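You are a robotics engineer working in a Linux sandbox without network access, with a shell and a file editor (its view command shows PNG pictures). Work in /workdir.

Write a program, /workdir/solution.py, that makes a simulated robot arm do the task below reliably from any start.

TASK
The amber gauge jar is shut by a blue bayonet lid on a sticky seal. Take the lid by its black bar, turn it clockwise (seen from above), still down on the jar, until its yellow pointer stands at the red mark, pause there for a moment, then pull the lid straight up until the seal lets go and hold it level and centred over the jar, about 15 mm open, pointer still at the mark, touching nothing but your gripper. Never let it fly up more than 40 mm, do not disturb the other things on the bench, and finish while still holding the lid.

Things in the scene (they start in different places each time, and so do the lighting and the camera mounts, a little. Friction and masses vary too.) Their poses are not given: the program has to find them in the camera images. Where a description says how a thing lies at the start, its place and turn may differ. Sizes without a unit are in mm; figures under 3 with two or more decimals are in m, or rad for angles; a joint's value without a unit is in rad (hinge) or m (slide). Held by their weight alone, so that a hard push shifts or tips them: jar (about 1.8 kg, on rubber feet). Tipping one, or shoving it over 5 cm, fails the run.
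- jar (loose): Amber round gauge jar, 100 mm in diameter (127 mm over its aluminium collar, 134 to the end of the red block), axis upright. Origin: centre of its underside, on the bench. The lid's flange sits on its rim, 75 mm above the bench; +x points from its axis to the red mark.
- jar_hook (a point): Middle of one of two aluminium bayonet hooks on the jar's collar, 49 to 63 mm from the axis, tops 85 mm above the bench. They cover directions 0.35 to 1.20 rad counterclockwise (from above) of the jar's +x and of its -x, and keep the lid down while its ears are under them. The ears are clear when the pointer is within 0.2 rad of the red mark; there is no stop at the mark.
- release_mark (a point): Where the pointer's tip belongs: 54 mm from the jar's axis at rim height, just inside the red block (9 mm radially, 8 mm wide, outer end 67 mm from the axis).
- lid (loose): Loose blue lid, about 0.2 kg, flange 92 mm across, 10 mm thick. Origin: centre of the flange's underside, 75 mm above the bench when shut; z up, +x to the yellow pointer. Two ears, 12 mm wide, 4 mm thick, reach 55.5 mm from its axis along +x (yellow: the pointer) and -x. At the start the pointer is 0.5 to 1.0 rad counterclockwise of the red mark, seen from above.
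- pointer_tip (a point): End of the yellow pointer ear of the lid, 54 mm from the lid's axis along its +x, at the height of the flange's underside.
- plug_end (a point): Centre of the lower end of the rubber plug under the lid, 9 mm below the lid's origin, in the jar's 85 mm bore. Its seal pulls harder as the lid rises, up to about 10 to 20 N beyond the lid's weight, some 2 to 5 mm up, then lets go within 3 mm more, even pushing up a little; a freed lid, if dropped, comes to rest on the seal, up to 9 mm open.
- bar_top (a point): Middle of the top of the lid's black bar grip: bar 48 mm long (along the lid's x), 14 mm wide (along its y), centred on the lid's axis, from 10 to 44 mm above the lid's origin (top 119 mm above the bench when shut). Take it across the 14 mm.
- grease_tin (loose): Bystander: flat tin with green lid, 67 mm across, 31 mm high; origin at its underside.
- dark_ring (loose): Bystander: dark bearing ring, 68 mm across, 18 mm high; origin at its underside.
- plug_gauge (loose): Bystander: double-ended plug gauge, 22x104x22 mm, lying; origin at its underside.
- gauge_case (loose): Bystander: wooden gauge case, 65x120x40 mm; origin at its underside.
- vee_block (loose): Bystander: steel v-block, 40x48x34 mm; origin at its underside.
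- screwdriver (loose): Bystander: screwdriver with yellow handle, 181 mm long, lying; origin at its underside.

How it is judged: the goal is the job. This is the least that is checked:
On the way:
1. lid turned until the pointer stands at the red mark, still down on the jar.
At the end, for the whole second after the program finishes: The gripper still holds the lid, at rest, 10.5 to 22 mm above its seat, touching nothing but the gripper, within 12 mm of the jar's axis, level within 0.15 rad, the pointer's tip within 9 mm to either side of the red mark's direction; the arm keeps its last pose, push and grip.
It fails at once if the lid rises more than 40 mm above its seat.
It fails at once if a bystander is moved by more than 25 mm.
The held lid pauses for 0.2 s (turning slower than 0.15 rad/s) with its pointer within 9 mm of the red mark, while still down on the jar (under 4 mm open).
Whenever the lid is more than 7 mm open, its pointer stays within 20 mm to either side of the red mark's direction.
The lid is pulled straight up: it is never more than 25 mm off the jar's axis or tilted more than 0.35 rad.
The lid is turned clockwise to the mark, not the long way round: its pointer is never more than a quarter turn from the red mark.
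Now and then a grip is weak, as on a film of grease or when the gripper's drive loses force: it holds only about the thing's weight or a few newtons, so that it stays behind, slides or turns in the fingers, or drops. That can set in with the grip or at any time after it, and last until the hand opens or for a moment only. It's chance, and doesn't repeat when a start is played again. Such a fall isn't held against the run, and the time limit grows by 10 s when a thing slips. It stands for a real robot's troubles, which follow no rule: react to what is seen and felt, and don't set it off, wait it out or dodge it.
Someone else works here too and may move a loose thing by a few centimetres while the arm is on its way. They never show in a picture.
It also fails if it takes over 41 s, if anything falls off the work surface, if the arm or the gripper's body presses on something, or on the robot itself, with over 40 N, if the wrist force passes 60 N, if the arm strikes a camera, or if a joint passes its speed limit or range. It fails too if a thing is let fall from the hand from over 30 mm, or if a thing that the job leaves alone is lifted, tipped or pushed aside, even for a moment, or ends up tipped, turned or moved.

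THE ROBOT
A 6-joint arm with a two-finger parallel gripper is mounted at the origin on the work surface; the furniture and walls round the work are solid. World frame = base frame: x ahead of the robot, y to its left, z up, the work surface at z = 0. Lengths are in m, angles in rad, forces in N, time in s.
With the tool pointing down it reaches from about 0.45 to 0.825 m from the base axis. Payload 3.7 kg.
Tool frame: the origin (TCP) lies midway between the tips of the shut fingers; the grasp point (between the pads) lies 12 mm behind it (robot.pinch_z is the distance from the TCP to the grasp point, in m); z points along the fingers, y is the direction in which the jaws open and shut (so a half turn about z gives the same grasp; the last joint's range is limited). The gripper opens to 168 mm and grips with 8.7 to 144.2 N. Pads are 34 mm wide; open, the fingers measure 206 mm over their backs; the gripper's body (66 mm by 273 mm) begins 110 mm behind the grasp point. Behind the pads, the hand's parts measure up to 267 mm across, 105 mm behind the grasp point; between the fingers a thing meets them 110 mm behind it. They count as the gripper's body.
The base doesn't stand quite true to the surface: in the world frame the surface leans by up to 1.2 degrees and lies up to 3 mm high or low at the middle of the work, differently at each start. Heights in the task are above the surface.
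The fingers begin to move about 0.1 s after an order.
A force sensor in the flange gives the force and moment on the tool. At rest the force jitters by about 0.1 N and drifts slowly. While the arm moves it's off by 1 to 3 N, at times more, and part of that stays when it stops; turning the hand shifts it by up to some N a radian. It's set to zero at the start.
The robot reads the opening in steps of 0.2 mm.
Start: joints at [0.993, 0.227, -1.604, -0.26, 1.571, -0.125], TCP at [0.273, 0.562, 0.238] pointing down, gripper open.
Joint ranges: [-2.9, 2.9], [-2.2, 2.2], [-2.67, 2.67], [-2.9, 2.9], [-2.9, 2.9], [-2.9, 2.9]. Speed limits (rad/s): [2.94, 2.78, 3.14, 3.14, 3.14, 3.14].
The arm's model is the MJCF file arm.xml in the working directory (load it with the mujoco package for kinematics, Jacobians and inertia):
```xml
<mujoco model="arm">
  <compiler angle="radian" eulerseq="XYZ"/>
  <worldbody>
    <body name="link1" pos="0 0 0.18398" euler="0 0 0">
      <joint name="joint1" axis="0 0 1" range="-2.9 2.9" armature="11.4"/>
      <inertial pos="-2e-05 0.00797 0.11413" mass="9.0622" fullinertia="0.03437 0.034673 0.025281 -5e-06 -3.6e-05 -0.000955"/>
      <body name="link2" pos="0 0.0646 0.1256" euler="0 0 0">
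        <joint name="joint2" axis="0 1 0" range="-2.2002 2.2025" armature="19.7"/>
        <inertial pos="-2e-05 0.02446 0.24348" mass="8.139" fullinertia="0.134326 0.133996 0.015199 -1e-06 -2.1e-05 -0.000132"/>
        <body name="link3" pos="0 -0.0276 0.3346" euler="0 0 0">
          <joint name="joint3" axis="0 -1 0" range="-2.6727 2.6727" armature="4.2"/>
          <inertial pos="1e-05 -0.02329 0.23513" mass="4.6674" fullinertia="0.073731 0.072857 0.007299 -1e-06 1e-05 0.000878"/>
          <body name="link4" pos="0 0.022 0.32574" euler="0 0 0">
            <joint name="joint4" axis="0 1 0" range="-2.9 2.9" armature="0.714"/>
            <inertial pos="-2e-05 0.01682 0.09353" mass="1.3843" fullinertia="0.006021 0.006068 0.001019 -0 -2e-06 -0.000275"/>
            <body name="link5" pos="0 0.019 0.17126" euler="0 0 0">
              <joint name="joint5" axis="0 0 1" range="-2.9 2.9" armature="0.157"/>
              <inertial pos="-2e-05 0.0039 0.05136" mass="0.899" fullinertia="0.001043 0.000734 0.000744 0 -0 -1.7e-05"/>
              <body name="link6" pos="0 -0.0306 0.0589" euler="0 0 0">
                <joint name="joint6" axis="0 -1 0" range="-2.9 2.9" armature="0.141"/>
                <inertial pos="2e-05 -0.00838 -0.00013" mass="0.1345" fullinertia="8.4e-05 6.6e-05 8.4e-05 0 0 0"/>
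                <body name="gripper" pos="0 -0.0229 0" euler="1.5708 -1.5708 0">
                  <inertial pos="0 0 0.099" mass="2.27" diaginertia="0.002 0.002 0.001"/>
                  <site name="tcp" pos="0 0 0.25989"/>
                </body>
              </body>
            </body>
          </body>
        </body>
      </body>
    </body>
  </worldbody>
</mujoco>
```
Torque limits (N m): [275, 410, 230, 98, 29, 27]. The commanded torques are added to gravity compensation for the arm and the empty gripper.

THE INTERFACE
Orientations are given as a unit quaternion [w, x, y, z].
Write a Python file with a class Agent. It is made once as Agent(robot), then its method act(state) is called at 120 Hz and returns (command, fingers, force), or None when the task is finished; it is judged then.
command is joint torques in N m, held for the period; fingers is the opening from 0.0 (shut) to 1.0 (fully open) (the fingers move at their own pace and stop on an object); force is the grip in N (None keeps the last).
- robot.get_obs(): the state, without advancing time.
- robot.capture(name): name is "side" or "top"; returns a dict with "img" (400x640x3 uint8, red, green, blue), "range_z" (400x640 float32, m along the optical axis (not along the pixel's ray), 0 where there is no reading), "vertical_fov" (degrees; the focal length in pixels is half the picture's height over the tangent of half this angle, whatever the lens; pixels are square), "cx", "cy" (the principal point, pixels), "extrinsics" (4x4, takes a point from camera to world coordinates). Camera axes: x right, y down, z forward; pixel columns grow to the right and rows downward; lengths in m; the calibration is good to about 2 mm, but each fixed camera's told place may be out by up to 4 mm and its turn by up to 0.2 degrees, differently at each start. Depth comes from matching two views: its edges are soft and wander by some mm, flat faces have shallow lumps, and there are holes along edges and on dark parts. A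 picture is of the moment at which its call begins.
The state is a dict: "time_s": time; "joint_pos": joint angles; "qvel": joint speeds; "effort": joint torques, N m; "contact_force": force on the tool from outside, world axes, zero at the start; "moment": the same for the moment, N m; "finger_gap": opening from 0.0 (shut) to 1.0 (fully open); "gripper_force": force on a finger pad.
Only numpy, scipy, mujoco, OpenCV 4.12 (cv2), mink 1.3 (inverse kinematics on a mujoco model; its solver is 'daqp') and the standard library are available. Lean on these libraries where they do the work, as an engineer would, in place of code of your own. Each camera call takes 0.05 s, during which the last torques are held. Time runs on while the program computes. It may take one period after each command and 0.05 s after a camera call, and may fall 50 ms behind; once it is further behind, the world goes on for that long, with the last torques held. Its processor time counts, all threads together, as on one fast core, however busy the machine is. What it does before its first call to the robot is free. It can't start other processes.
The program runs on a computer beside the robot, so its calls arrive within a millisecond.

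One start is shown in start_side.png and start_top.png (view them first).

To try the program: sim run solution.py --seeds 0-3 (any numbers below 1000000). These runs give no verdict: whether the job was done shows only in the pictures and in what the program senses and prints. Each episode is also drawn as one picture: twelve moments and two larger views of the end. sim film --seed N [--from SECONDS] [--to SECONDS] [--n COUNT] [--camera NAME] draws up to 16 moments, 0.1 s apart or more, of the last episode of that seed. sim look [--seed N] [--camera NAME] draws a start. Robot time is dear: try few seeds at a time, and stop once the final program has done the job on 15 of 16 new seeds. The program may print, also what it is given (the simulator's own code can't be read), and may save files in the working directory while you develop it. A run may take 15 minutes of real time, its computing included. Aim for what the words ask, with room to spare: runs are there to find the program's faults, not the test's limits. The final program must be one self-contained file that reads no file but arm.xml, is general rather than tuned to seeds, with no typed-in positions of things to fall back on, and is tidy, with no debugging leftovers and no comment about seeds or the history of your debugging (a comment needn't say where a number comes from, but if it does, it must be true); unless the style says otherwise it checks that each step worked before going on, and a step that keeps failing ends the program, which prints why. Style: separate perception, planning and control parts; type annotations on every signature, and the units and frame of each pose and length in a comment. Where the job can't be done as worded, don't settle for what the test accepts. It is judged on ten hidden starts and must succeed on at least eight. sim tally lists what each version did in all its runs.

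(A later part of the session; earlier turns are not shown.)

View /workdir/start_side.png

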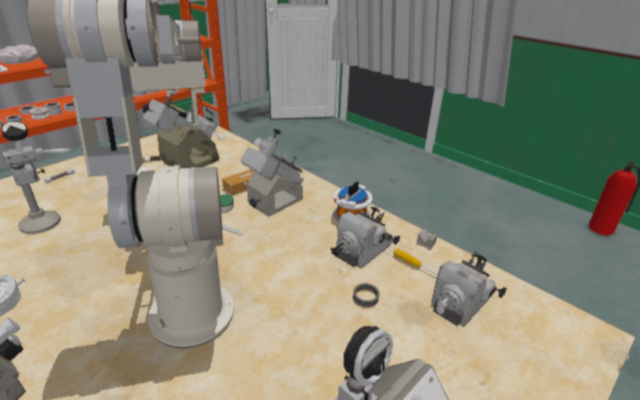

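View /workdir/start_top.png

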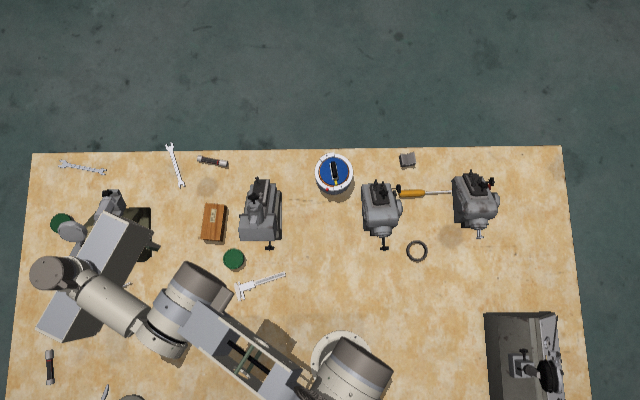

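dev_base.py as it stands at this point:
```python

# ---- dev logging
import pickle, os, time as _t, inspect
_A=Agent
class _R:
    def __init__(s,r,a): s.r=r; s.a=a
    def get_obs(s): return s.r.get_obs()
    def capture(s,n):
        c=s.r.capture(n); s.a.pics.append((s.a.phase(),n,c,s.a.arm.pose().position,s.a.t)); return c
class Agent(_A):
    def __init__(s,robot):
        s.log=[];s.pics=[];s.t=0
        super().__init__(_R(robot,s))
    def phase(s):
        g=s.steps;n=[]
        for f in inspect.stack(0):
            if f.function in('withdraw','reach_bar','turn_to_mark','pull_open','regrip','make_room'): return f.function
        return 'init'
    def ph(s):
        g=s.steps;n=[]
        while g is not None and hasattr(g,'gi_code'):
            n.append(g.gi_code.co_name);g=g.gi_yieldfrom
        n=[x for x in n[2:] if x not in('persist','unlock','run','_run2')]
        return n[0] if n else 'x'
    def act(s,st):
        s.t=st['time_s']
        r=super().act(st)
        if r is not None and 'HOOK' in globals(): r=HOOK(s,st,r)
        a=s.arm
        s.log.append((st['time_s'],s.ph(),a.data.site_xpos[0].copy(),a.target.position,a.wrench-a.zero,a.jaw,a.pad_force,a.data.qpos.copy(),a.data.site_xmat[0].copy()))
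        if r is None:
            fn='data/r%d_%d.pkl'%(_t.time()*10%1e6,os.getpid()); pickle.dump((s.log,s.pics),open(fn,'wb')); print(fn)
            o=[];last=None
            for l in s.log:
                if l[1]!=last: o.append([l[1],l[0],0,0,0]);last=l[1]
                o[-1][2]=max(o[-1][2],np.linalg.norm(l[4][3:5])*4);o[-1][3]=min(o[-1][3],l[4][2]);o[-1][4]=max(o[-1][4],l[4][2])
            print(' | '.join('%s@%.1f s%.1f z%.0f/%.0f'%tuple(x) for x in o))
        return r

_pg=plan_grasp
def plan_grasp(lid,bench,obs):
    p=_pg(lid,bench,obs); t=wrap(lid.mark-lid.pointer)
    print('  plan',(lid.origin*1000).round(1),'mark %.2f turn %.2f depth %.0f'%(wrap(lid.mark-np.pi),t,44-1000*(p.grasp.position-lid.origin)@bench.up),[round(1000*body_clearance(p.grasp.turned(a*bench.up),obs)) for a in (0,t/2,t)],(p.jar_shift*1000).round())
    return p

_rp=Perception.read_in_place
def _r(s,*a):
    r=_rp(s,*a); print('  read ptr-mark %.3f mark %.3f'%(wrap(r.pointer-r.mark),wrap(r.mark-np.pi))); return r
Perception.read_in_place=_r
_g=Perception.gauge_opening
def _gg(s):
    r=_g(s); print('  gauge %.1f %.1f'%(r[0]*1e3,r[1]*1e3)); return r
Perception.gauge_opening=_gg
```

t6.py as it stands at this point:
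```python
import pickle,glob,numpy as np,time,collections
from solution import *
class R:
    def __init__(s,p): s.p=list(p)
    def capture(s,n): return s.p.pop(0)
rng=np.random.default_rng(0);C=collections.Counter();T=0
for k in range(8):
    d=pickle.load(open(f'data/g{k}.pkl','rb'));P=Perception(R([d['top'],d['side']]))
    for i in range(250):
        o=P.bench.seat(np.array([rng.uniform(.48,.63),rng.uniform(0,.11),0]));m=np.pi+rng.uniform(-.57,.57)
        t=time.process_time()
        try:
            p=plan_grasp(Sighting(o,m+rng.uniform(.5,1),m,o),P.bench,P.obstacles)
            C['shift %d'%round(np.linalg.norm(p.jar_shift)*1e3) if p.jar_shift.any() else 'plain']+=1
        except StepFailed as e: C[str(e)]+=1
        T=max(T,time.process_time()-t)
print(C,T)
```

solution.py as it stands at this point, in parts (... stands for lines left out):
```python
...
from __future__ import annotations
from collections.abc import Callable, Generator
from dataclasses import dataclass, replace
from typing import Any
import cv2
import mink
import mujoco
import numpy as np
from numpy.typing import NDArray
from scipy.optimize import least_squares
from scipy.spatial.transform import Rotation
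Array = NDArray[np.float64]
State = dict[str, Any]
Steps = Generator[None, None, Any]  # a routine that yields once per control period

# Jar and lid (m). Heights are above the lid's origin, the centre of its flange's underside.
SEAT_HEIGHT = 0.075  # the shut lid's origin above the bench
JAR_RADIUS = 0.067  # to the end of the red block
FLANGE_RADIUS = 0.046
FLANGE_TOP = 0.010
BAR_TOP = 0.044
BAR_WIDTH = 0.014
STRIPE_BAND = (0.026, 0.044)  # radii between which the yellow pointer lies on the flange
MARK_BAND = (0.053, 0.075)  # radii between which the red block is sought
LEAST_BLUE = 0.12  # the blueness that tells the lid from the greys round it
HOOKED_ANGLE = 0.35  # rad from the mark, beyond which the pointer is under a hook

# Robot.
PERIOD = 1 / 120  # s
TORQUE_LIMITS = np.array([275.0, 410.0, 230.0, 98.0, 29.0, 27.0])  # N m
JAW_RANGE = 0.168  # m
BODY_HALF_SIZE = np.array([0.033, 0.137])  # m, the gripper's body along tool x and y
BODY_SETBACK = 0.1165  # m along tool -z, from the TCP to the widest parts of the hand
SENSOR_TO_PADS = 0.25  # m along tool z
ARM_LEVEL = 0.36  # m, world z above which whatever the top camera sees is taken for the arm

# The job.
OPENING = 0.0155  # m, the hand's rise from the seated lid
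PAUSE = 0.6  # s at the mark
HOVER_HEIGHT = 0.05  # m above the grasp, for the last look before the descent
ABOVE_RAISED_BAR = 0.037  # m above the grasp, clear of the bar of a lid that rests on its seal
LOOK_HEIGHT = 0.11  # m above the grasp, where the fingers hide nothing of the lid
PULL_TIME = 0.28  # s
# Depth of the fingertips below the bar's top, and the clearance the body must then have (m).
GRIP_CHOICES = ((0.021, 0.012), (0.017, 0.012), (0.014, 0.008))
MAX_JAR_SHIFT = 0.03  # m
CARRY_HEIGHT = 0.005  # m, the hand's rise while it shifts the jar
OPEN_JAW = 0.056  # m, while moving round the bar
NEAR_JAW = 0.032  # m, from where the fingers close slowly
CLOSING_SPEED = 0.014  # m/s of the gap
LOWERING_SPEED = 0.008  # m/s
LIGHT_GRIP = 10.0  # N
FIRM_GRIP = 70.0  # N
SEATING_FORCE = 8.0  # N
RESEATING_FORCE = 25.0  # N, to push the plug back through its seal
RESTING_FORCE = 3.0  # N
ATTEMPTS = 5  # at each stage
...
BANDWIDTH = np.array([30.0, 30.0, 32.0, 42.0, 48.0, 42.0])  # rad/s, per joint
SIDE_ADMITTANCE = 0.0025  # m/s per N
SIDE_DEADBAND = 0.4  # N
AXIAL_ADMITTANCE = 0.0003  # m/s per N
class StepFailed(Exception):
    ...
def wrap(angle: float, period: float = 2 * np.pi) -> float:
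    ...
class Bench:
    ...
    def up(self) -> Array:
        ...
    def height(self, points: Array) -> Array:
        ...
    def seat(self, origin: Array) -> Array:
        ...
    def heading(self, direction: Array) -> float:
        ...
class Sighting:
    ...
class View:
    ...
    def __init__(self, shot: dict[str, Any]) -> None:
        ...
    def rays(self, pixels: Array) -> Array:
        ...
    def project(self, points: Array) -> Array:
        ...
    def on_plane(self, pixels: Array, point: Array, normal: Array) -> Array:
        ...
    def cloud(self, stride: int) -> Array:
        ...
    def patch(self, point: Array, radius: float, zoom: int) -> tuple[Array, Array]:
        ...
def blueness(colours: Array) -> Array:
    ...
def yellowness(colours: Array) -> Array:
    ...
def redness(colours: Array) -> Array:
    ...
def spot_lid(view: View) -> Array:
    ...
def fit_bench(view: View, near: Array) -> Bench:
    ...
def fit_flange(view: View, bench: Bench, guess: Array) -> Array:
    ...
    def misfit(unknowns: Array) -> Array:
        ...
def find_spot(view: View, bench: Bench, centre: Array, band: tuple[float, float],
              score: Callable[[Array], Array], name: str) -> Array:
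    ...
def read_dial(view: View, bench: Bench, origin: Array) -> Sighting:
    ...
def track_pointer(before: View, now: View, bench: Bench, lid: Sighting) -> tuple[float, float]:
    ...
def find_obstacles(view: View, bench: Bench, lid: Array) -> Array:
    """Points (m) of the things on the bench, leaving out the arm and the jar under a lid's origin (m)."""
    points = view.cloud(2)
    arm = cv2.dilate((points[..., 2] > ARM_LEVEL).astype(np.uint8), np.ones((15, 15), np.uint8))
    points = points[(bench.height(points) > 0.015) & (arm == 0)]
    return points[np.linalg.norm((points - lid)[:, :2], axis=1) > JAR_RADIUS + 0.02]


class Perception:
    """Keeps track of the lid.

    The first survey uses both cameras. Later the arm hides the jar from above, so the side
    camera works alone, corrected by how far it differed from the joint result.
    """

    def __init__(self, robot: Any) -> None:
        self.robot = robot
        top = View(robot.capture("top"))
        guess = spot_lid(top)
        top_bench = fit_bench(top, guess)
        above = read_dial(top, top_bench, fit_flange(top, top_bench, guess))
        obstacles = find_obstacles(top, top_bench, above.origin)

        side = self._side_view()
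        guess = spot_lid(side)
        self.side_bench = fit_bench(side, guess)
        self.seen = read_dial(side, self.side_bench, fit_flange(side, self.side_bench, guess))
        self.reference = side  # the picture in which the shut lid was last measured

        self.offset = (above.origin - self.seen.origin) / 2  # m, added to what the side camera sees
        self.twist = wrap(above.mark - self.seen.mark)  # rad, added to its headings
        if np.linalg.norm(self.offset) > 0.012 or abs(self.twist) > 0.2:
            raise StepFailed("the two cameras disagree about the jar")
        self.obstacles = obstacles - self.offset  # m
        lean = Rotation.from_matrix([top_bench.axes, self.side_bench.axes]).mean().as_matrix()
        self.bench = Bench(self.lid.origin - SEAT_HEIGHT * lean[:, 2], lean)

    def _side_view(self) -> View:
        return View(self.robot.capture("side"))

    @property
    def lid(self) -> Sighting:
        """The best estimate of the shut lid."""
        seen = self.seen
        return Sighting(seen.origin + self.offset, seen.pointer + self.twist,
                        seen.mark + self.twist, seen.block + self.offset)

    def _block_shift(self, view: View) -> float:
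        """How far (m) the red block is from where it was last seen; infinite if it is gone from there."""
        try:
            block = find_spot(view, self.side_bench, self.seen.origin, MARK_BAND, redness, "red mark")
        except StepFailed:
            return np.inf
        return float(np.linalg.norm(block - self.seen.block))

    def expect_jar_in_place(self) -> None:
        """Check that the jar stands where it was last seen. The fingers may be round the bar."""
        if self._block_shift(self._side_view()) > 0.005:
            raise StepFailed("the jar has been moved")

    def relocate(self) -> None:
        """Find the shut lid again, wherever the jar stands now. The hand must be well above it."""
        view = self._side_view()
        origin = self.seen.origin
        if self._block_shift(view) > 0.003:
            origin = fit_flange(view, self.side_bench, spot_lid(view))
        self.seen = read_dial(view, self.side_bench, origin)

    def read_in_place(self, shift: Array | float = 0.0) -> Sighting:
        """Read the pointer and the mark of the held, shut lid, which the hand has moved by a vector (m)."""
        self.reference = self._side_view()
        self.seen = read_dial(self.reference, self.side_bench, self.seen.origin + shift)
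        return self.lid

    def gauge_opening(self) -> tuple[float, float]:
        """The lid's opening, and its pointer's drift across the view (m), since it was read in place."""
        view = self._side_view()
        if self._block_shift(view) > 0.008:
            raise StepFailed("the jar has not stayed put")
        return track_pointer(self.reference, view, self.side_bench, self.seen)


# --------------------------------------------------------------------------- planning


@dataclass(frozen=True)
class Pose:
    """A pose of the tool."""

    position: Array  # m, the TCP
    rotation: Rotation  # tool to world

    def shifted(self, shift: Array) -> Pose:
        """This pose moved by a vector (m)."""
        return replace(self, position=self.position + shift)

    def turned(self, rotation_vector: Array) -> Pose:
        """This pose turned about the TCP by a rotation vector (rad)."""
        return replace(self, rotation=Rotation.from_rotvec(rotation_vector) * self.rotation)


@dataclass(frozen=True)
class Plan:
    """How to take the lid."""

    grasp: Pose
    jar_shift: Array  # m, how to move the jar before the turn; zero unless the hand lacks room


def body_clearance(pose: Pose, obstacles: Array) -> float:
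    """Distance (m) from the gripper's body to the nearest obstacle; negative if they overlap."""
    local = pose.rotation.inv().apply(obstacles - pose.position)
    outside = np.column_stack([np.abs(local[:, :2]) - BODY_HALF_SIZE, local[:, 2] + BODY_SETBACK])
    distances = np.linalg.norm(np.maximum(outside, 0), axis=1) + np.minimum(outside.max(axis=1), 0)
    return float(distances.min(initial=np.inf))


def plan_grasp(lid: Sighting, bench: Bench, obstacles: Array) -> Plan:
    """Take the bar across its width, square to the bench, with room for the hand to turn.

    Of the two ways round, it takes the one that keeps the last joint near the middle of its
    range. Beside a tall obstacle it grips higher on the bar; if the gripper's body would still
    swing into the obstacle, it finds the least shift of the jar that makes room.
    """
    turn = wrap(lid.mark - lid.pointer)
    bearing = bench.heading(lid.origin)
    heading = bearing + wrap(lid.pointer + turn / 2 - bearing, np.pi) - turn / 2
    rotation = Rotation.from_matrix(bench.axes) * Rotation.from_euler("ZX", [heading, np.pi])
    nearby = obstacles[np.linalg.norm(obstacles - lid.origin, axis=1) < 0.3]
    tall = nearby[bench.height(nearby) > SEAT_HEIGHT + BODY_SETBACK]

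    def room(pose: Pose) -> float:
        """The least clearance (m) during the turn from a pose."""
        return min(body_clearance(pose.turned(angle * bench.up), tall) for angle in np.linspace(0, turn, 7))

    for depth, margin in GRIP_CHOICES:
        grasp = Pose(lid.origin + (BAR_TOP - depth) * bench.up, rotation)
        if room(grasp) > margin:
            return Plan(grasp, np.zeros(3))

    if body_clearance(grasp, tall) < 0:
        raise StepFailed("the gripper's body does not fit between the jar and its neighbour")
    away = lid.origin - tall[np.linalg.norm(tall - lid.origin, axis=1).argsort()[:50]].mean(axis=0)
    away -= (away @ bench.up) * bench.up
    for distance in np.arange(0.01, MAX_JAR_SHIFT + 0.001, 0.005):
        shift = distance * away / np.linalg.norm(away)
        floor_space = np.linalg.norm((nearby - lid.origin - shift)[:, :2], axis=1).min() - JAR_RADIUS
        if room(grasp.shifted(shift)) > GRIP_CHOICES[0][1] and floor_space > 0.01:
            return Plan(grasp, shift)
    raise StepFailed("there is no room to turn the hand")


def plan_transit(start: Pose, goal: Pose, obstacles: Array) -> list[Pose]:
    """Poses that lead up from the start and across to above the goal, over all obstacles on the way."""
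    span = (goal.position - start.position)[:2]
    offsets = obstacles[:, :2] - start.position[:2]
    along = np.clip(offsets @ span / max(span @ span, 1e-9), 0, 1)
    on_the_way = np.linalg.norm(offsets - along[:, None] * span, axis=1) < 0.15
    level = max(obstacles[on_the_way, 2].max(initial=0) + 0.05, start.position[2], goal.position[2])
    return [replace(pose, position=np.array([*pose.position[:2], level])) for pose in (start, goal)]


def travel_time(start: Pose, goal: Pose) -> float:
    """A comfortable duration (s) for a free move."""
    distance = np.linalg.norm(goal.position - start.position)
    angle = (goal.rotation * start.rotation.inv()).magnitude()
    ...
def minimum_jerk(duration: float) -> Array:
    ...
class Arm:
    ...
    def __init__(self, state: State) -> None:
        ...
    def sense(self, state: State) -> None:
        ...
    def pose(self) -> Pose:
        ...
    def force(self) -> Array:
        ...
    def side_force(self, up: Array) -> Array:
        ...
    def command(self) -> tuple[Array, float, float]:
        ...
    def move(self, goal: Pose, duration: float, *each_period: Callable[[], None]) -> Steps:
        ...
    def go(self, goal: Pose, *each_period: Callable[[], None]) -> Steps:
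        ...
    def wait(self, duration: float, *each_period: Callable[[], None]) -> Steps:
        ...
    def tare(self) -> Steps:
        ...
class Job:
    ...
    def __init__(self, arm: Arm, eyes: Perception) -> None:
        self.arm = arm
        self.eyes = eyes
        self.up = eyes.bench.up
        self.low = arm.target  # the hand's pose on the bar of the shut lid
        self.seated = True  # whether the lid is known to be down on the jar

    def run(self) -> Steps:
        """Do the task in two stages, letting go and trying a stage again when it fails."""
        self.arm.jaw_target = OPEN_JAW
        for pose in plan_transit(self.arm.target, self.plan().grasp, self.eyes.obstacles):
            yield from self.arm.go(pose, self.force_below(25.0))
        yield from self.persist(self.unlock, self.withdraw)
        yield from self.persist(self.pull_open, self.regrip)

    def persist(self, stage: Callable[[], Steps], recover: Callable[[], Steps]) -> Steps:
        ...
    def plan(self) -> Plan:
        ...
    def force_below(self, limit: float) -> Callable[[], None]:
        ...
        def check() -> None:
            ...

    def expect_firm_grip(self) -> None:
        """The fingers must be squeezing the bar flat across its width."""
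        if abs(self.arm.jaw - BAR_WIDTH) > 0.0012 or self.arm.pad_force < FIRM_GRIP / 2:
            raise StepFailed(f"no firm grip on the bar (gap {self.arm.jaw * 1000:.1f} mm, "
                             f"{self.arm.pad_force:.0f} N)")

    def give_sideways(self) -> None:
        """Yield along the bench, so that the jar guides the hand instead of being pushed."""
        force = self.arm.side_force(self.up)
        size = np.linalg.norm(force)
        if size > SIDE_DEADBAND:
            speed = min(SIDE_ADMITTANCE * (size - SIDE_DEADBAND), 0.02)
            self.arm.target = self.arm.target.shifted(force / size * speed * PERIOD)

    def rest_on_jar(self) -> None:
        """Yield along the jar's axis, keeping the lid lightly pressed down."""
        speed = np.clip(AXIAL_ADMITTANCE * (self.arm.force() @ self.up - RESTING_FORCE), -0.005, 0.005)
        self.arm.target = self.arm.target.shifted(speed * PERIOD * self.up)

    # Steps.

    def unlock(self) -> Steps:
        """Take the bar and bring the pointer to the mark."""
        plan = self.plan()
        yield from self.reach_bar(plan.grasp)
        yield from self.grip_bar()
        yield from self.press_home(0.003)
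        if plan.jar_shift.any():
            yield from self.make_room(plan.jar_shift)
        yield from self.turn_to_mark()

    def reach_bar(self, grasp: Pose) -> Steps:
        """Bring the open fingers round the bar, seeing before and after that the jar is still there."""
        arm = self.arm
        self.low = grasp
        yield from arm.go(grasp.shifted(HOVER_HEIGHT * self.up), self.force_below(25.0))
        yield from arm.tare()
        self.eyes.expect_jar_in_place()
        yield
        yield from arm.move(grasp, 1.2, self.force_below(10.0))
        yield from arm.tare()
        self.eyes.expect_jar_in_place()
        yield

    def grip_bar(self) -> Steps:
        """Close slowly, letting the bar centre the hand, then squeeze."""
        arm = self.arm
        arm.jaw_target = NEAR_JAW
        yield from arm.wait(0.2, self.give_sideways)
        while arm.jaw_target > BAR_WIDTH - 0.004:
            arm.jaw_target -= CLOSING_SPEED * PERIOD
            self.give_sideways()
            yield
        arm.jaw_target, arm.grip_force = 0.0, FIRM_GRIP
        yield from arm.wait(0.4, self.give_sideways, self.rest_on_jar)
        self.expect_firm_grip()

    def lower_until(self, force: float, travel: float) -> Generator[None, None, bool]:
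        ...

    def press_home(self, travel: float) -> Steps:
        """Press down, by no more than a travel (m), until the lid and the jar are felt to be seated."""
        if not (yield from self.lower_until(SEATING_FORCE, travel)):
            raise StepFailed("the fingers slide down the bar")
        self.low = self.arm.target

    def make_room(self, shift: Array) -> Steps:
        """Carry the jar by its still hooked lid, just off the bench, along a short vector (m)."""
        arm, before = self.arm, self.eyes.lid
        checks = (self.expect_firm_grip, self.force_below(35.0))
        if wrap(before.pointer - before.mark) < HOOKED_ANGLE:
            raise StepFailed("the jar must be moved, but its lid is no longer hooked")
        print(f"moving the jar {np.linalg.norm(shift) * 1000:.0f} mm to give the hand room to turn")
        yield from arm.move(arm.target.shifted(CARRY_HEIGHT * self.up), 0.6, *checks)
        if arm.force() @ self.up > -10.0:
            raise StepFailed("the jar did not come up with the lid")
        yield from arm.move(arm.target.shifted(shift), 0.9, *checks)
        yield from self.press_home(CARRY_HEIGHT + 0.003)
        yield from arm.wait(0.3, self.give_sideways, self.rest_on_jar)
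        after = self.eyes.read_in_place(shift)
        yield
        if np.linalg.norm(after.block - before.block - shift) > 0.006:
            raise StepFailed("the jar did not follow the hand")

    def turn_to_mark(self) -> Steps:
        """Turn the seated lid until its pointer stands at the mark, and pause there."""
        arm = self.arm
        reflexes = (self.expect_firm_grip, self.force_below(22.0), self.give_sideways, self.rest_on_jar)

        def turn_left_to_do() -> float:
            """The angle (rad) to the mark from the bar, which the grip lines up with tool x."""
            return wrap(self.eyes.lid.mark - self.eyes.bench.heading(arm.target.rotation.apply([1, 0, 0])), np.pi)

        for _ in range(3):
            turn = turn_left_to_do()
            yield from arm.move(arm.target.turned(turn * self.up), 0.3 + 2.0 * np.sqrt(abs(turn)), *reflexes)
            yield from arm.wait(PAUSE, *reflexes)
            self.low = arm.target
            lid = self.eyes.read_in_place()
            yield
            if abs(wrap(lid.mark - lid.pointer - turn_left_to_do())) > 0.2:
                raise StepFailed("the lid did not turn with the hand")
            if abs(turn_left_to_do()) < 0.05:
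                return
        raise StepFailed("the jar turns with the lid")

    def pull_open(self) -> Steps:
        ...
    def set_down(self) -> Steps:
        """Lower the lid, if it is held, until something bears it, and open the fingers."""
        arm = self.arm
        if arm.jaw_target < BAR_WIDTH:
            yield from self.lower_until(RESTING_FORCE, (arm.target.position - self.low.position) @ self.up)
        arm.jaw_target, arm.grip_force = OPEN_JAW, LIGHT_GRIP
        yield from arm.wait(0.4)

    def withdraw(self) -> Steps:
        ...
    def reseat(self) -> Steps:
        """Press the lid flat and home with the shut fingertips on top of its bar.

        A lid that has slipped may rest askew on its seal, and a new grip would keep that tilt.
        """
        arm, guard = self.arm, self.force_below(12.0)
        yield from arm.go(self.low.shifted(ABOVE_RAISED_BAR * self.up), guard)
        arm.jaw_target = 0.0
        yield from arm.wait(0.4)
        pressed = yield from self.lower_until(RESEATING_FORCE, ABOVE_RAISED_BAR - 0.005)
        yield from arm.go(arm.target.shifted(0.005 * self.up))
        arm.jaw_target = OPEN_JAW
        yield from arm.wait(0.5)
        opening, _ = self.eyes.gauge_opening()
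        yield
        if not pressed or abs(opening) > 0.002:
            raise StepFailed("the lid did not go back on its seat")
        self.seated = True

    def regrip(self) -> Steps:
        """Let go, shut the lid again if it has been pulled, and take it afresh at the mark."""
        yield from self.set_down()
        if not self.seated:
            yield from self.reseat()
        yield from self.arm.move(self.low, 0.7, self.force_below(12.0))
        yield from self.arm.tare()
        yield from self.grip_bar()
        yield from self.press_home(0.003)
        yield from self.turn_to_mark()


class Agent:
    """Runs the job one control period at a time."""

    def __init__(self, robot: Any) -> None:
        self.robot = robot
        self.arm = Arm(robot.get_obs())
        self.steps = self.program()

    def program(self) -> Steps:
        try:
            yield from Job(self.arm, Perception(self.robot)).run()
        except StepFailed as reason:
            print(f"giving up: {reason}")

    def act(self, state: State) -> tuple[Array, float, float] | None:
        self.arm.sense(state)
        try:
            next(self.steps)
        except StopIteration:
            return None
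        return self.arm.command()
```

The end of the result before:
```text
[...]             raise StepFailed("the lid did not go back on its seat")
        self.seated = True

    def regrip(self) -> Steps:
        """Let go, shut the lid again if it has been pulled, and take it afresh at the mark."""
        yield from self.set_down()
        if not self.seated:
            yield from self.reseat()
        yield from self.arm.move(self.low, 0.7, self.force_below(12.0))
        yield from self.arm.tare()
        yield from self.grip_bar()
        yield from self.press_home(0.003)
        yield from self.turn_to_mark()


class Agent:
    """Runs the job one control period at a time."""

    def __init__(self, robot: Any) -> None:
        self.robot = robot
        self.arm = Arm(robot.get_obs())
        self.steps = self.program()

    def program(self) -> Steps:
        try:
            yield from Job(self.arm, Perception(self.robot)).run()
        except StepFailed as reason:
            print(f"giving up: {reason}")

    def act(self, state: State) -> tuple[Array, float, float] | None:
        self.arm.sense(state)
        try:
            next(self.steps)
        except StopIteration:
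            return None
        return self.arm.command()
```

```bash
cd /workdir; python - <<'E'
s=open('solution.py').read()
def rep(a,b):
    global s
    assert s.count(a)==1,a
    s=s.replace(a,b)
def cut(a,b,new):
    global s
    i=s.index(a);j=s.index(b,i) if b else len(s)
    s=s[:i]+new+s[j:]
rep("BAR_WIDTH = 0.014\n","BAR_LENGTH = 0.048\nBAR_WIDTH = 0.014\n")
rep("ABOVE_RAISED_BAR = 0.037","ABOVE_RAISED_BAR = 0.042")
cut("OPEN_JAW =","CLOSING_SPEED","OPEN_SLACK = 0.042  # m by which the gap exceeds the bar while the fingers move round it\nNEAR_SLACK = 0.018  # m by which it exceeds the bar when they begin to close slowly\n")
cut("    def relocate","    def gauge_opening",'''    def relocate(self) -> None:
        """Find the shut lid again, wherever the jar stands now. The hand must be well above it."""
        view = self._side_view()
        self.seen = read_dial(view, self.side_bench, fit_flange(view, self.side_bench, spot_lid(view)))

    def read_in_place(self) -> Sighting:
        """Read the pointer and the mark of the held, shut lid, and keep the picture for reference."""
        self.reference = self._side_view()
        self.seen = read_dial(self.reference, self.side_bench, self.seen.origin)
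        return self.lid

''')
rep('''    """How to take the lid."""

    grasp: Pose
    jar_shift: Array  # m, how to move the jar before the turn; zero unless the hand lacks room
''','''    """How to take the lid: to turn it, or first to move the jar where the hand has room."""

    grasp: Pose
    span: float = BAR_WIDTH  # m, the bar's size between the pads
    jar_shift: Array | None = None  # m, how to move the jar; None if the lid can be turned where it is
''')
cut("def plan_grasp","def plan_transit",'''def plan_grasp(lid: Sighting, bench: Bench, obstacles: Array) -> Plan:
    """Take the bar across its width, square to the bench, with room for the hand to turn.

    Beside a tall obstacle it grips higher on the bar. If the gripper's body would still swing
    into the obstacle, the plan is instead to shift the jar, by as little as makes room; for
    that the bar is held by its ends if the body does not fit the usual way.
    """
    turn = wrap(lid.mark - lid.pointer)
    nearby = obstacles[np.linalg.norm(obstacles - lid.origin, axis=1) < 0.3]
    tall = nearby[bench.height(nearby) > SEAT_HEIGHT + BODY_SETBACK]

    def on_bar(depth: float, heading: float) -> Pose:
        """The tool a depth (m) below the bar's top, its x along a heading (rad) or the opposite.

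        It takes the one of the two that keeps the last joint nearer the middle of its range.
        """
        bearing = bench.heading(lid.origin) - turn / 2
        downward = Rotation.from_euler("ZX", [bearing + wrap(heading - bearing, np.pi), np.pi])
        return Pose(lid.origin + (BAR_TOP - depth) * bench.up, Rotation.from_matrix(bench.axes) * downward)

    def room(pose: Pose) -> float:
        """The least clearance (m) during the turn from a pose."""
        return min(body_clearance(pose.turned(angle * bench.up), tall) for angle in np.linspace(0, turn, 7))

    for depth, margin in GRIP_CHOICES:
        grasp = on_bar(depth, lid.pointer)
        if room(grasp) > margin:
            return Plan(grasp)

    hold, span = grasp, BAR_WIDTH
    if body_clearance(hold, tall) < margin:
        hold, span = on_bar(GRIP_CHOICES[0][0], lid.pointer + np.pi / 2), BAR_LENGTH
    away = lid.origin - tall[np.linalg.norm(tall - lid.origin, axis=1).argsort()[:50]].mean(axis=0)
    away -= (away @ bench.up) * bench.up
    for distance in JAR_SHIFTS:
        shift = distance * away / np.linalg.norm(away)
        carrying = min(body_clearance(hold, tall), body_clearance(hold.shifted(shift), tall))
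        beside_jar = np.linalg.norm((nearby - lid.origin - shift)[:, :2], axis=1).min() - JAR_RADIUS
        if room(grasp.shifted(shift)) > margin + 0.005 and min(carrying, beside_jar) > margin:
            return Plan(hold, span, shift)
    raise StepFailed("there is no room to turn the hand")


''')
rep("MAX_JAR_SHIFT = 0.03  # m\n","JAR_SHIFTS = (0.010, 0.015, 0.020, 0.025, 0.030, 0.035)  # m, tried in turn to make room for the hand\n")
rep("        self.seated = True  # whether","        self.span = BAR_WIDTH  # m, the bar's size between the pads\n        self.seated = True  # whether")
rep("        self.arm.jaw_target = OPEN_JAW\n        for pose","        self.arm.jaw_target = self.span + OPEN_SLACK\n        for pose")
rep('''squeezing the bar flat across its width."""
        if abs(self.arm.jaw - BAR_WIDTH)''','''squeezing flat on the bar."""
        if abs(self.arm.jaw - self.span)''')
rep('''    def give_sideways''','''    def expect_jar_carried(self) -> None:
        """The jar's weight must hang on the hand."""
        if self.arm.force() @ self.up > -10.0:
            raise StepFailed("the jar does not hang on the lid")

    def give_sideways''')
cut("    def unlock","    def grip_bar",'''    def unlock(self) -> Steps:
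        """Take the bar and bring the pointer to the mark."""
        plan = self.plan()
        if plan.jar_shift is not None:
            yield from self.make_room(plan)
            plan = self.plan()
            if plan.jar_shift is not None:
                raise StepFailed("the hand still lacks room to turn")
        yield from self.reach_bar(plan)
        yield from self.grip_bar()
        yield from self.turn_to_mark()

    def reach_bar(self, plan: Plan) -> Steps:
        """Bring the open fingers round the bar, seeing before and after that the jar is still there."""
        arm = self.arm
        self.low, self.span = plan.grasp, plan.span
        arm.jaw_target = self.span + OPEN_SLACK
        for height in (LOOK_HEIGHT, HOVER_HEIGHT):
            yield from arm.go(plan.grasp.shifted(height * self.up), self.force_below(25.0))
        yield from arm.tare()
        self.eyes.expect_jar_in_place()
        yield
        yield from arm.move(plan.grasp, 1.2, self.force_below(10.0))
        yield from arm.tare()
        self.eyes.expect_jar_in_place()
        yield

''')
rep('''letting the bar centre the hand, then squeeze."""''','''letting the bar centre the hand, then squeeze and feel for the seat."""''')
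rep("arm.jaw_target = NEAR_JAW","arm.jaw_target = self.span + NEAR_SLACK")
rep("arm.jaw_target > BAR_WIDTH - 0.004","arm.jaw_target > self.span - 0.004")
rep('''self.rest_on_jar)
        self.expect_firm_grip()
''','''self.rest_on_jar)
        self.expect_firm_grip()
        yield from self.press_home(0.003)
''')
rep('''        yield from self.grip_bar()
        yield from self.press_home(0.003)
''','''        yield from self.grip_bar()
''')
cut("    def make_room","    def turn_to_mark",'''    def make_room(self, plan: Plan) -> Steps:
        """Carry the jar by its still hooked lid, just off the bench, to where the hand can turn."""
        arm, before = self.arm, self.eyes.lid
        checks = (self.expect_firm_grip, self.force_below(35.0))
        if wrap(before.pointer - before.mark) < HOOKED_ANGLE:
            raise StepFailed("the jar must be moved, but its lid is no longer hooked")
        yield from self.reach_bar(plan)
        yield from self.grip_bar()
        print(f"moving the jar {np.linalg.norm(plan.jar_shift) * 1000:.0f} mm to give the hand room to turn")
        yield from arm.move(arm.target.shifted(CARRY_HEIGHT * self.up), 0.7, *checks)
        yield from arm.move(arm.target.shifted(plan.jar_shift), 0.9, self.expect_jar_carried, *checks)
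        yield from self.withdraw()

''')
rep('''        if arm.jaw_target < BAR_WIDTH:
            yield from self.lower_until(RESTING_FORCE, (arm.target.position - self.low.position) @ self.up)
        arm.jaw_target, arm.grip_force = OPEN_JAW, LIGHT_GRIP
''','''        if arm.grip_force == FIRM_GRIP:
            height = (arm.target.position - self.low.position) @ self.up
            yield from self.lower_until(RESTING_FORCE, height + 0.001)
        arm.jaw_target, arm.grip_force = self.span + OPEN_SLACK, LIGHT_GRIP
''')
rep("        arm.jaw_target = OPEN_JAW\n","        arm.jaw_target = self.span + OPEN_SLACK\n")
rep('''        yield from arm.go(self.low.shifted(ABOVE_RAISED_BAR * self.up), guard)
        arm.jaw_target = 0.0
        yield from arm.wait(0.4)
''','''        yield from arm.tare()
        yield from arm.go(self.low.shifted(ABOVE_RAISED_BAR * self.up), self.force_below(12.0))
        arm.jaw_target = 0.0
        yield from arm.wait(0.4)
''')
rep("        arm, guard = self.arm, self.force_below(12.0)\n","        arm = self.arm\n")
rep("def turn_left_to_do","def remaining");s=s.replace("turn_left_to_do","remaining")
rep('''    def program(self) -> Steps:
''','''    def program(self) -> Steps:
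        """The whole task; it ends early, saying why, if a step keeps failing."""
''')
rep('''float] | None:
''','''float] | None:
        """Joint torques (N m), finger opening (0 to 1) and grip (N); None once the task has ended."""
''')
open('solution.py','w').write(s)
E
grep -n "OPEN_JAW\|NEAR_JAW" solution.py
sed -i 's/(p.jar_shift\*1000).round()/p.span,p.jar_shift/' dev_base.py
sed -i "s/C\['shift %d'%round(np.linalg.norm(p.jar_shift)\*1e3) if p.jar_shift.any() else/C['shift %d %.3f'%(round(np.linalg.norm(p.jar_shift)*1e3),p.span) if p.jar_shift is not None else/" t6.py; python t6.py
cat solution.py dev_base.py > dev.py
(cat dev.py; cat <<'E'
_fo=find_obstacles
def find_obstacles(*a): return _fo(*a)+[0,-.02,0]
E
) > devA.py; sim run dev.py --seeds 42; sim run devA.py --seeds 27
```

```text
Counter({'plain': 1778, 'shift 15 0.048': 30, 'shift 10 0.014': 29, 'shift 25 0.048': 27, 'shift 20 0.014': 24, 'shift 15 0.014': 21, 'shift 10 0.048': 20, 'shift 20 0.048': 19, 'shift 25 0.014': 16, 'shift 30 0.048': 14, 'shift 35 0.048': 12, 'shift 30 0.014': 4, 'there is no room to turn the hand': 4, 'shift 35 0.014': 2}) 0.02341003999999991
seed 42: ran (21.85 s, 0.05 s of it while the program computed)
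  peaks (forces smoothed over 0.04 s; joint_speed as a share of its limit): {'wrist_N': 19.43, 'joint_speed': 0.41}
  printed:
      plan [503.7  90.7  78.9] mark 0.24 turn -0.90 depth 14 [24, 5, 4] 0.014 [ 0.00779502 -0.01281482 -0.00013451]
      plan [503.7  90.7  78.9] mark 0.24 turn -0.90 depth 14 [24, 5, 4] 0.014 [ 0.00779502 -0.01281482 -0.00013451]
    moving the jar 15 mm to give the hand room to turn
      plan [512.5  78.2  78.8] mark 0.24 turn -0.89 depth 17 [32, 16, 18] 0.014 None
      read ptr-mark 0.005 mark 0.250
      gauge 16.0 -0.4
      gauge 16.0 -0.4
    holding the lid 16.0 mm open
    data/r181551_2319.pkl
    go@0.0 s1.4 z-3/2 | make_room@2.5 s3.2 z-20/11 | reach_bar@11.5 s0.4 z-3/3 | grip_bar@14.3 s3.1 z-1/4 | turn_to_mark@16.5 s2.4 z-0/10 | pull_open@19.3 s5.1 z-14/2 | x@20.5 s0.3 z-3/0
seed 42 drawn, picture: /workdir/pics/film_31_42.png
1 run
seed 27: ran (22.76 s, 0.06 s of it while the program computed)
  peaks (forces smoothed over 0.04 s; joint_speed as a share of its limit): {'wrist_N': 20.28, 'joint_speed': 0.64}
  printed:
      plan [529.4  80.3  77.1] mark -0.20 turn -0.61 depth 21 [87, 69, 35] 0.048 [ 1.23567187e-02 -1.57261338e-02 -1.47892260e-05]
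      plan [529.4  80.3  77.1] mark -0.20 turn -0.61 depth 21 [87, 69, 35] 0.048 [ 1.23567187e-02 -1.57261338e-02 -1.47892260e-05]
    moving the jar 20 mm to give the hand room to turn
      plan [542.4  64.8  77.1] mark -0.17 turn -0.57 depth 21 [17, 16, 34] 0.014 None
      read ptr-mark 0.010 mark -0.156
      gauge 15.7 -0.2
      gauge 15.7 -0.2
    holding the lid 15.7 mm open
    data/r182508_2339.pkl
    go@0.0 s5.2 z-3/2 | make_room@2.5 s3.0 z-21/14 | reach_bar@11.6 s1.0 z-3/3 | grip_bar@15.5 s2.6 z-0/7 | turn_to_mark@17.7 s2.2 z-0/10 | pull_open@20.2 s4.1 z-13/3 | x@21.4 s0.2 z-2/0
seed 27 drawn, picture: /workdir/pics/film_32_27.png
1 run
```

```bash
cd /workdir; sim run solution.py --seeds 1000-1007
```

```text
seed 1000: ran (13.26 s)
  peaks (forces smoothed over 0.04 s; joint_speed as a share of its limit): {'wrist_N': 13.4, 'joint_speed': 0.39}
  printed:
    holding the lid 15.3 mm open
seed 1001: ran (21.37 s)
  peaks (forces smoothed over 0.04 s; joint_speed as a share of its limit): {'wrist_N': 19.57, 'joint_speed': 0.41}
  printed:
    moving the jar 30 mm to give the hand room to turn
    holding the lid 15.7 mm open
seed 1002: ran (12.85 s)
  peaks (forces smoothed over 0.04 s; joint_speed as a share of its limit): {'wrist_N': 11.87, 'joint_speed': 0.44}
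  printed:
    holding the lid 15.6 mm open
seed 1003: ran (13.17 s)
  peaks (forces smoothed over 0.04 s; joint_speed as a share of its limit): {'wrist_N': 15.07, 'joint_speed': 0.41}
  printed:
    holding the lid 15.6 mm open
seed 1004: ran (13.11 s)
  peaks (forces smoothed over 0.04 s; joint_speed as a share of its limit): {'wrist_N': 17.75, 'joint_speed': 0.45}
  printed:
    holding the lid 16.4 mm open
seed 1005: ran (13.16 s)
  peaks (forces smoothed over 0.04 s; joint_speed as a share of its limit): {'wrist_N': 11.33, 'joint_speed': 0.45}
  printed:
    holding the lid 15.7 mm open
seed 1006: ran (13.17 s)
  peaks (forces smoothed over 0.04 s; joint_speed as a share of its limit): {'wrist_N': 14.68, 'joint_speed': 0.43}
  printed:
    holding the lid 15.6 mm open
seed 1007: ran (22.57 s)
  peaks (forces smoothed over 0.04 s; joint_speed as a share of its limit): {'wrist_N': 19.48, 'joint_speed': 0.63}
  printed:
    moving the jar 20 mm to give the hand room to turn
    holding the lid 16.1 mm open
seed 1000 drawn, picture: /workdir/pics/film_40_1000.png
seed 1001 drawn, picture: /workdir/pics/film_40_1001.png
seed 1002 drawn, picture: /workdir/pics/film_40_1002.png
seed 1003 drawn, picture: /workdir/pics/film_40_1003.png
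seed 1004 drawn, picture: /workdir/pics/film_40_1004.png
seed 1005 drawn, picture: /workdir/pics/film_40_1005.png
seed 1006 drawn, picture: /workdir/pics/film_40_1006.png
seed 1007 drawn, picture: /workdir/pics/film_40_1007.png
8 run
```

```bash
cd /workdir; sim run solution.py --seeds 1008-1015
```

View /workdir/pics/film_40_1001.png

```text
seed 1008: ran (12.87 s)
  peaks (forces smoothed over 0.04 s; joint_speed as a share of its limit): {'wrist_N': 17.86, 'joint_speed': 0.42}
  printed:
    holding the lid 15.9 mm open
seed 1009: ran (13.18 s)
  peaks (forces smoothed over 0.04 s; joint_speed as a share of its limit): {'wrist_N': 12.29, 'joint_speed': 0.42}
  printed:
    holding the lid 15.1 mm open
seed 1010: ran (13.15 s)
  peaks (forces smoothed over 0.04 s; joint_speed as a share of its limit): {'wrist_N': 11.23, 'joint_speed': 0.44}
  printed:
    holding the lid 15.3 mm open
seed 1011: ran (23.86 s)
  peaks (forces smoothed over 0.04 s; joint_speed as a share of its limit): {'wrist_N': 23.92, 'joint_speed': 0.43}
  printed:
    pull_open, attempt 1: the lid has slipped and is 2 mm open
    holding the lid 15.5 mm open
seed 1012: ran (13.0 s)
  peaks (forces smoothed over 0.04 s; joint_speed as a share of its limit): {'wrist_N': 14.83, 'joint_speed': 0.42}
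  printed:
    holding the lid 15.6 mm open
seed 1013: ran (22.86 s)
  peaks (forces smoothed over 0.04 s; joint_speed as a share of its limit): {'wrist_N': 19.52, 'joint_speed': 0.62}
  printed:
    moving the jar 20 mm to give the hand room to turn
    holding the lid 15.3 mm open
seed 1014: ran (13.14 s)
  peaks (forces smoothed over 0.04 s; joint_speed as a share of its limit): {'wrist_N': 13.81, 'joint_speed': 0.5}
  printed:
    holding the lid 15.5 mm open
seed 1015: ran (13.19 s)
  peaks (forces smoothed over 0.04 s; joint_speed as a share of its limit): {'wrist_N': 13.42, 'joint_speed': 0.42}
  printed:
    holding the lid 15.9 mm open
seed 1008 drawn, picture: /workdir/pics/film_48_1008.png
seed 1009 drawn, picture: /workdir/pics/film_48_1009.png
seed 1010 drawn, picture: /workdir/pics/film_48_1010.png
seed 1011 drawn, picture: /workdir/pics/film_48_1011.png
seed 1012 drawn, picture: /workdir/pics/film_48_1012.png
seed 1013 drawn, picture: /workdir/pics/film_48_1013.png
seed 1014 drawn, picture: /workdir/pics/film_48_1014.png
seed 1015 drawn, picture: /workdir/pics/film_48_1015.png
8 run
```

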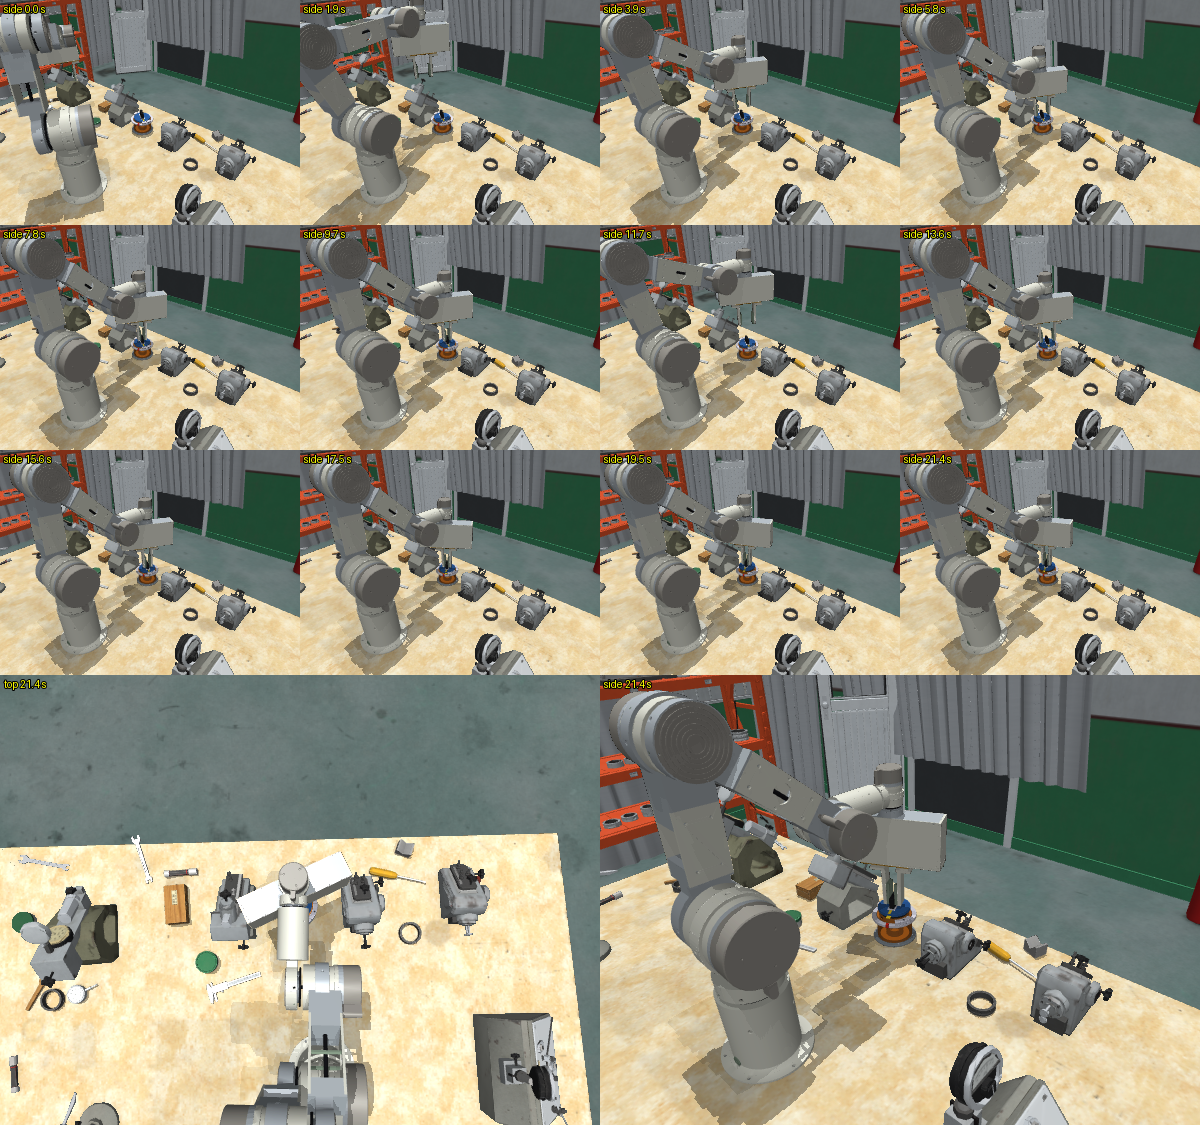

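```bash
cd /workdir; python - <<'E'
import cv2,numpy as np
T=[]
for s in range(1000,1016):
    im=cv2.imread(f'pics/film_{40 if s<1008 else 48}_{s}.png')[675:,600:];i=im.astype(int)
    v,u=np.nonzero((i[...,0]>i[...,2]+35)&(i[...,0]>i[...,1]+22));u0,v0=int(np.median(u)),int(np.median(v))
    c=cv2.resize(im[v0-25:v0+40,u0-33:u0+32],None,fx=5.5,fy=5.5,interpolation=cv2.INTER_CUBIC);cv2.putText(c,str(s),(3,18),0,.6,(255,255,255),2);T.append(c)
cv2.imwrite('a.png',np.vstack([np.hstack(T[i:i+4]) for i in range(0,16,4)]))
E
sim tally; python - <<'E'
import ast,re
s=open('/workdir/solution.py').read();t=ast.parse(s)
for f in ast.walk(t):
    if isinstance(f,ast.FunctionDef) and (f.returns is None or any(a.annotation is None and a.arg!='self' for a in f.args.args)): print('unannotated',f.name)
print([n for n in set(re.findall(r'^([A-Z_]+) =',s,re.M)+re.findall(r'def (\w+)',s)) if len(re.findall(r'\b'+n+r'\b',s))<2], max(map(len,s.splitlines())), re.findall('(?i)seed|debug',s))
E
```

View /workdir/a.png

```text
versions 1-1: 8 runs
version 2, exp1.py: 1 runs, on seeds 1; peak wrist force 20 N, highest fall 0 mm, largest shift of a thing to be left alone 0 mm
version 3, dev.py: 3 runs, on seeds 1,42,44; peak wrist force 41 N, highest fall 0 mm, largest shift of a thing to be left alone 0 mm
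version 4, dev.py: 4 runs, on seeds 1,27,42,44; peak wrist force 20 N, highest fall 0 mm, largest shift of a thing to be left alone 0 mm
version 5, dev.py: 6 runs, on seeds 2-4,6,27,42; peak wrist force 20 N, highest fall 0 mm, largest shift of a thing to be left alone 0 mm
version 6, devA.py: 1 runs, on seeds 4; peak wrist force 13 N, highest fall 0 mm, largest shift of a thing to be left alone 0 mm
version 7, devB.py: 2 runs, on seeds 5,7; peak wrist force 14 N, highest fall 0 mm, largest shift of a thing to be left alone 0 mm
version 8, devA.py: 1 runs, on seeds 8; peak wrist force 15 N, highest fall 0 mm, largest shift of a thing to be left alone 0 mm
version 9, devB.py: 2 runs, on seeds 2,9; peak wrist force 18 N, highest fall 4 mm, largest shift of a thing to be left alone 0 mm
version 10, devB.py: 2 runs, on seeds 2,44; peak wrist force 26 N, highest fall 2 mm, largest shift of a thing to be left alone 0 mm
version 11, dev.py: 1 runs, on seeds 42; peak wrist force 19 N, highest fall 0 mm, largest shift of a thing to be left alone 0 mm
version 12, devA.py: 1 runs, on seeds 27; peak wrist force 20 N, highest fall 0 mm, largest shift of a thing to be left alone 0 mm
version 13, solution.py as it stands: 16 runs, on seeds 1000-1015; peak wrist force 24 N, highest fall 0 mm, largest shift of a thing to be left alone 0 mm
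['act'] 116 []
```

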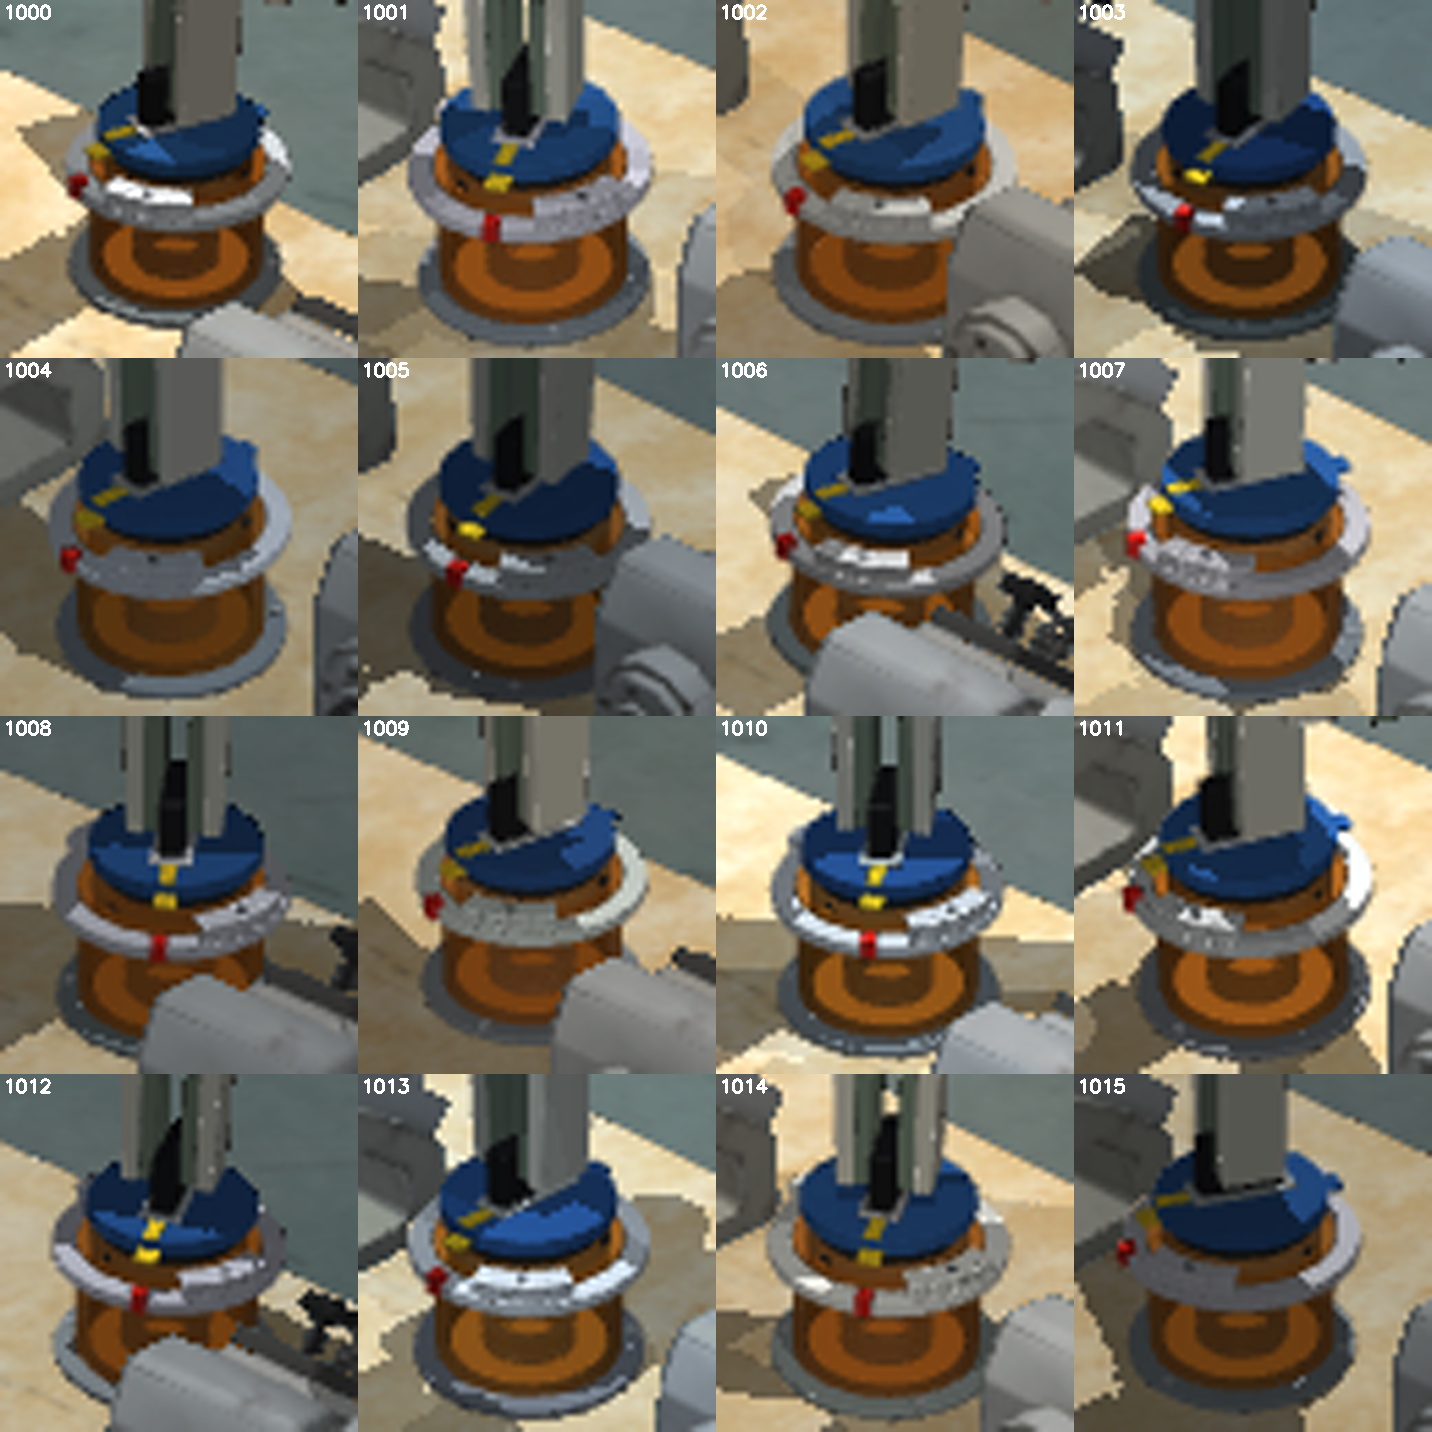

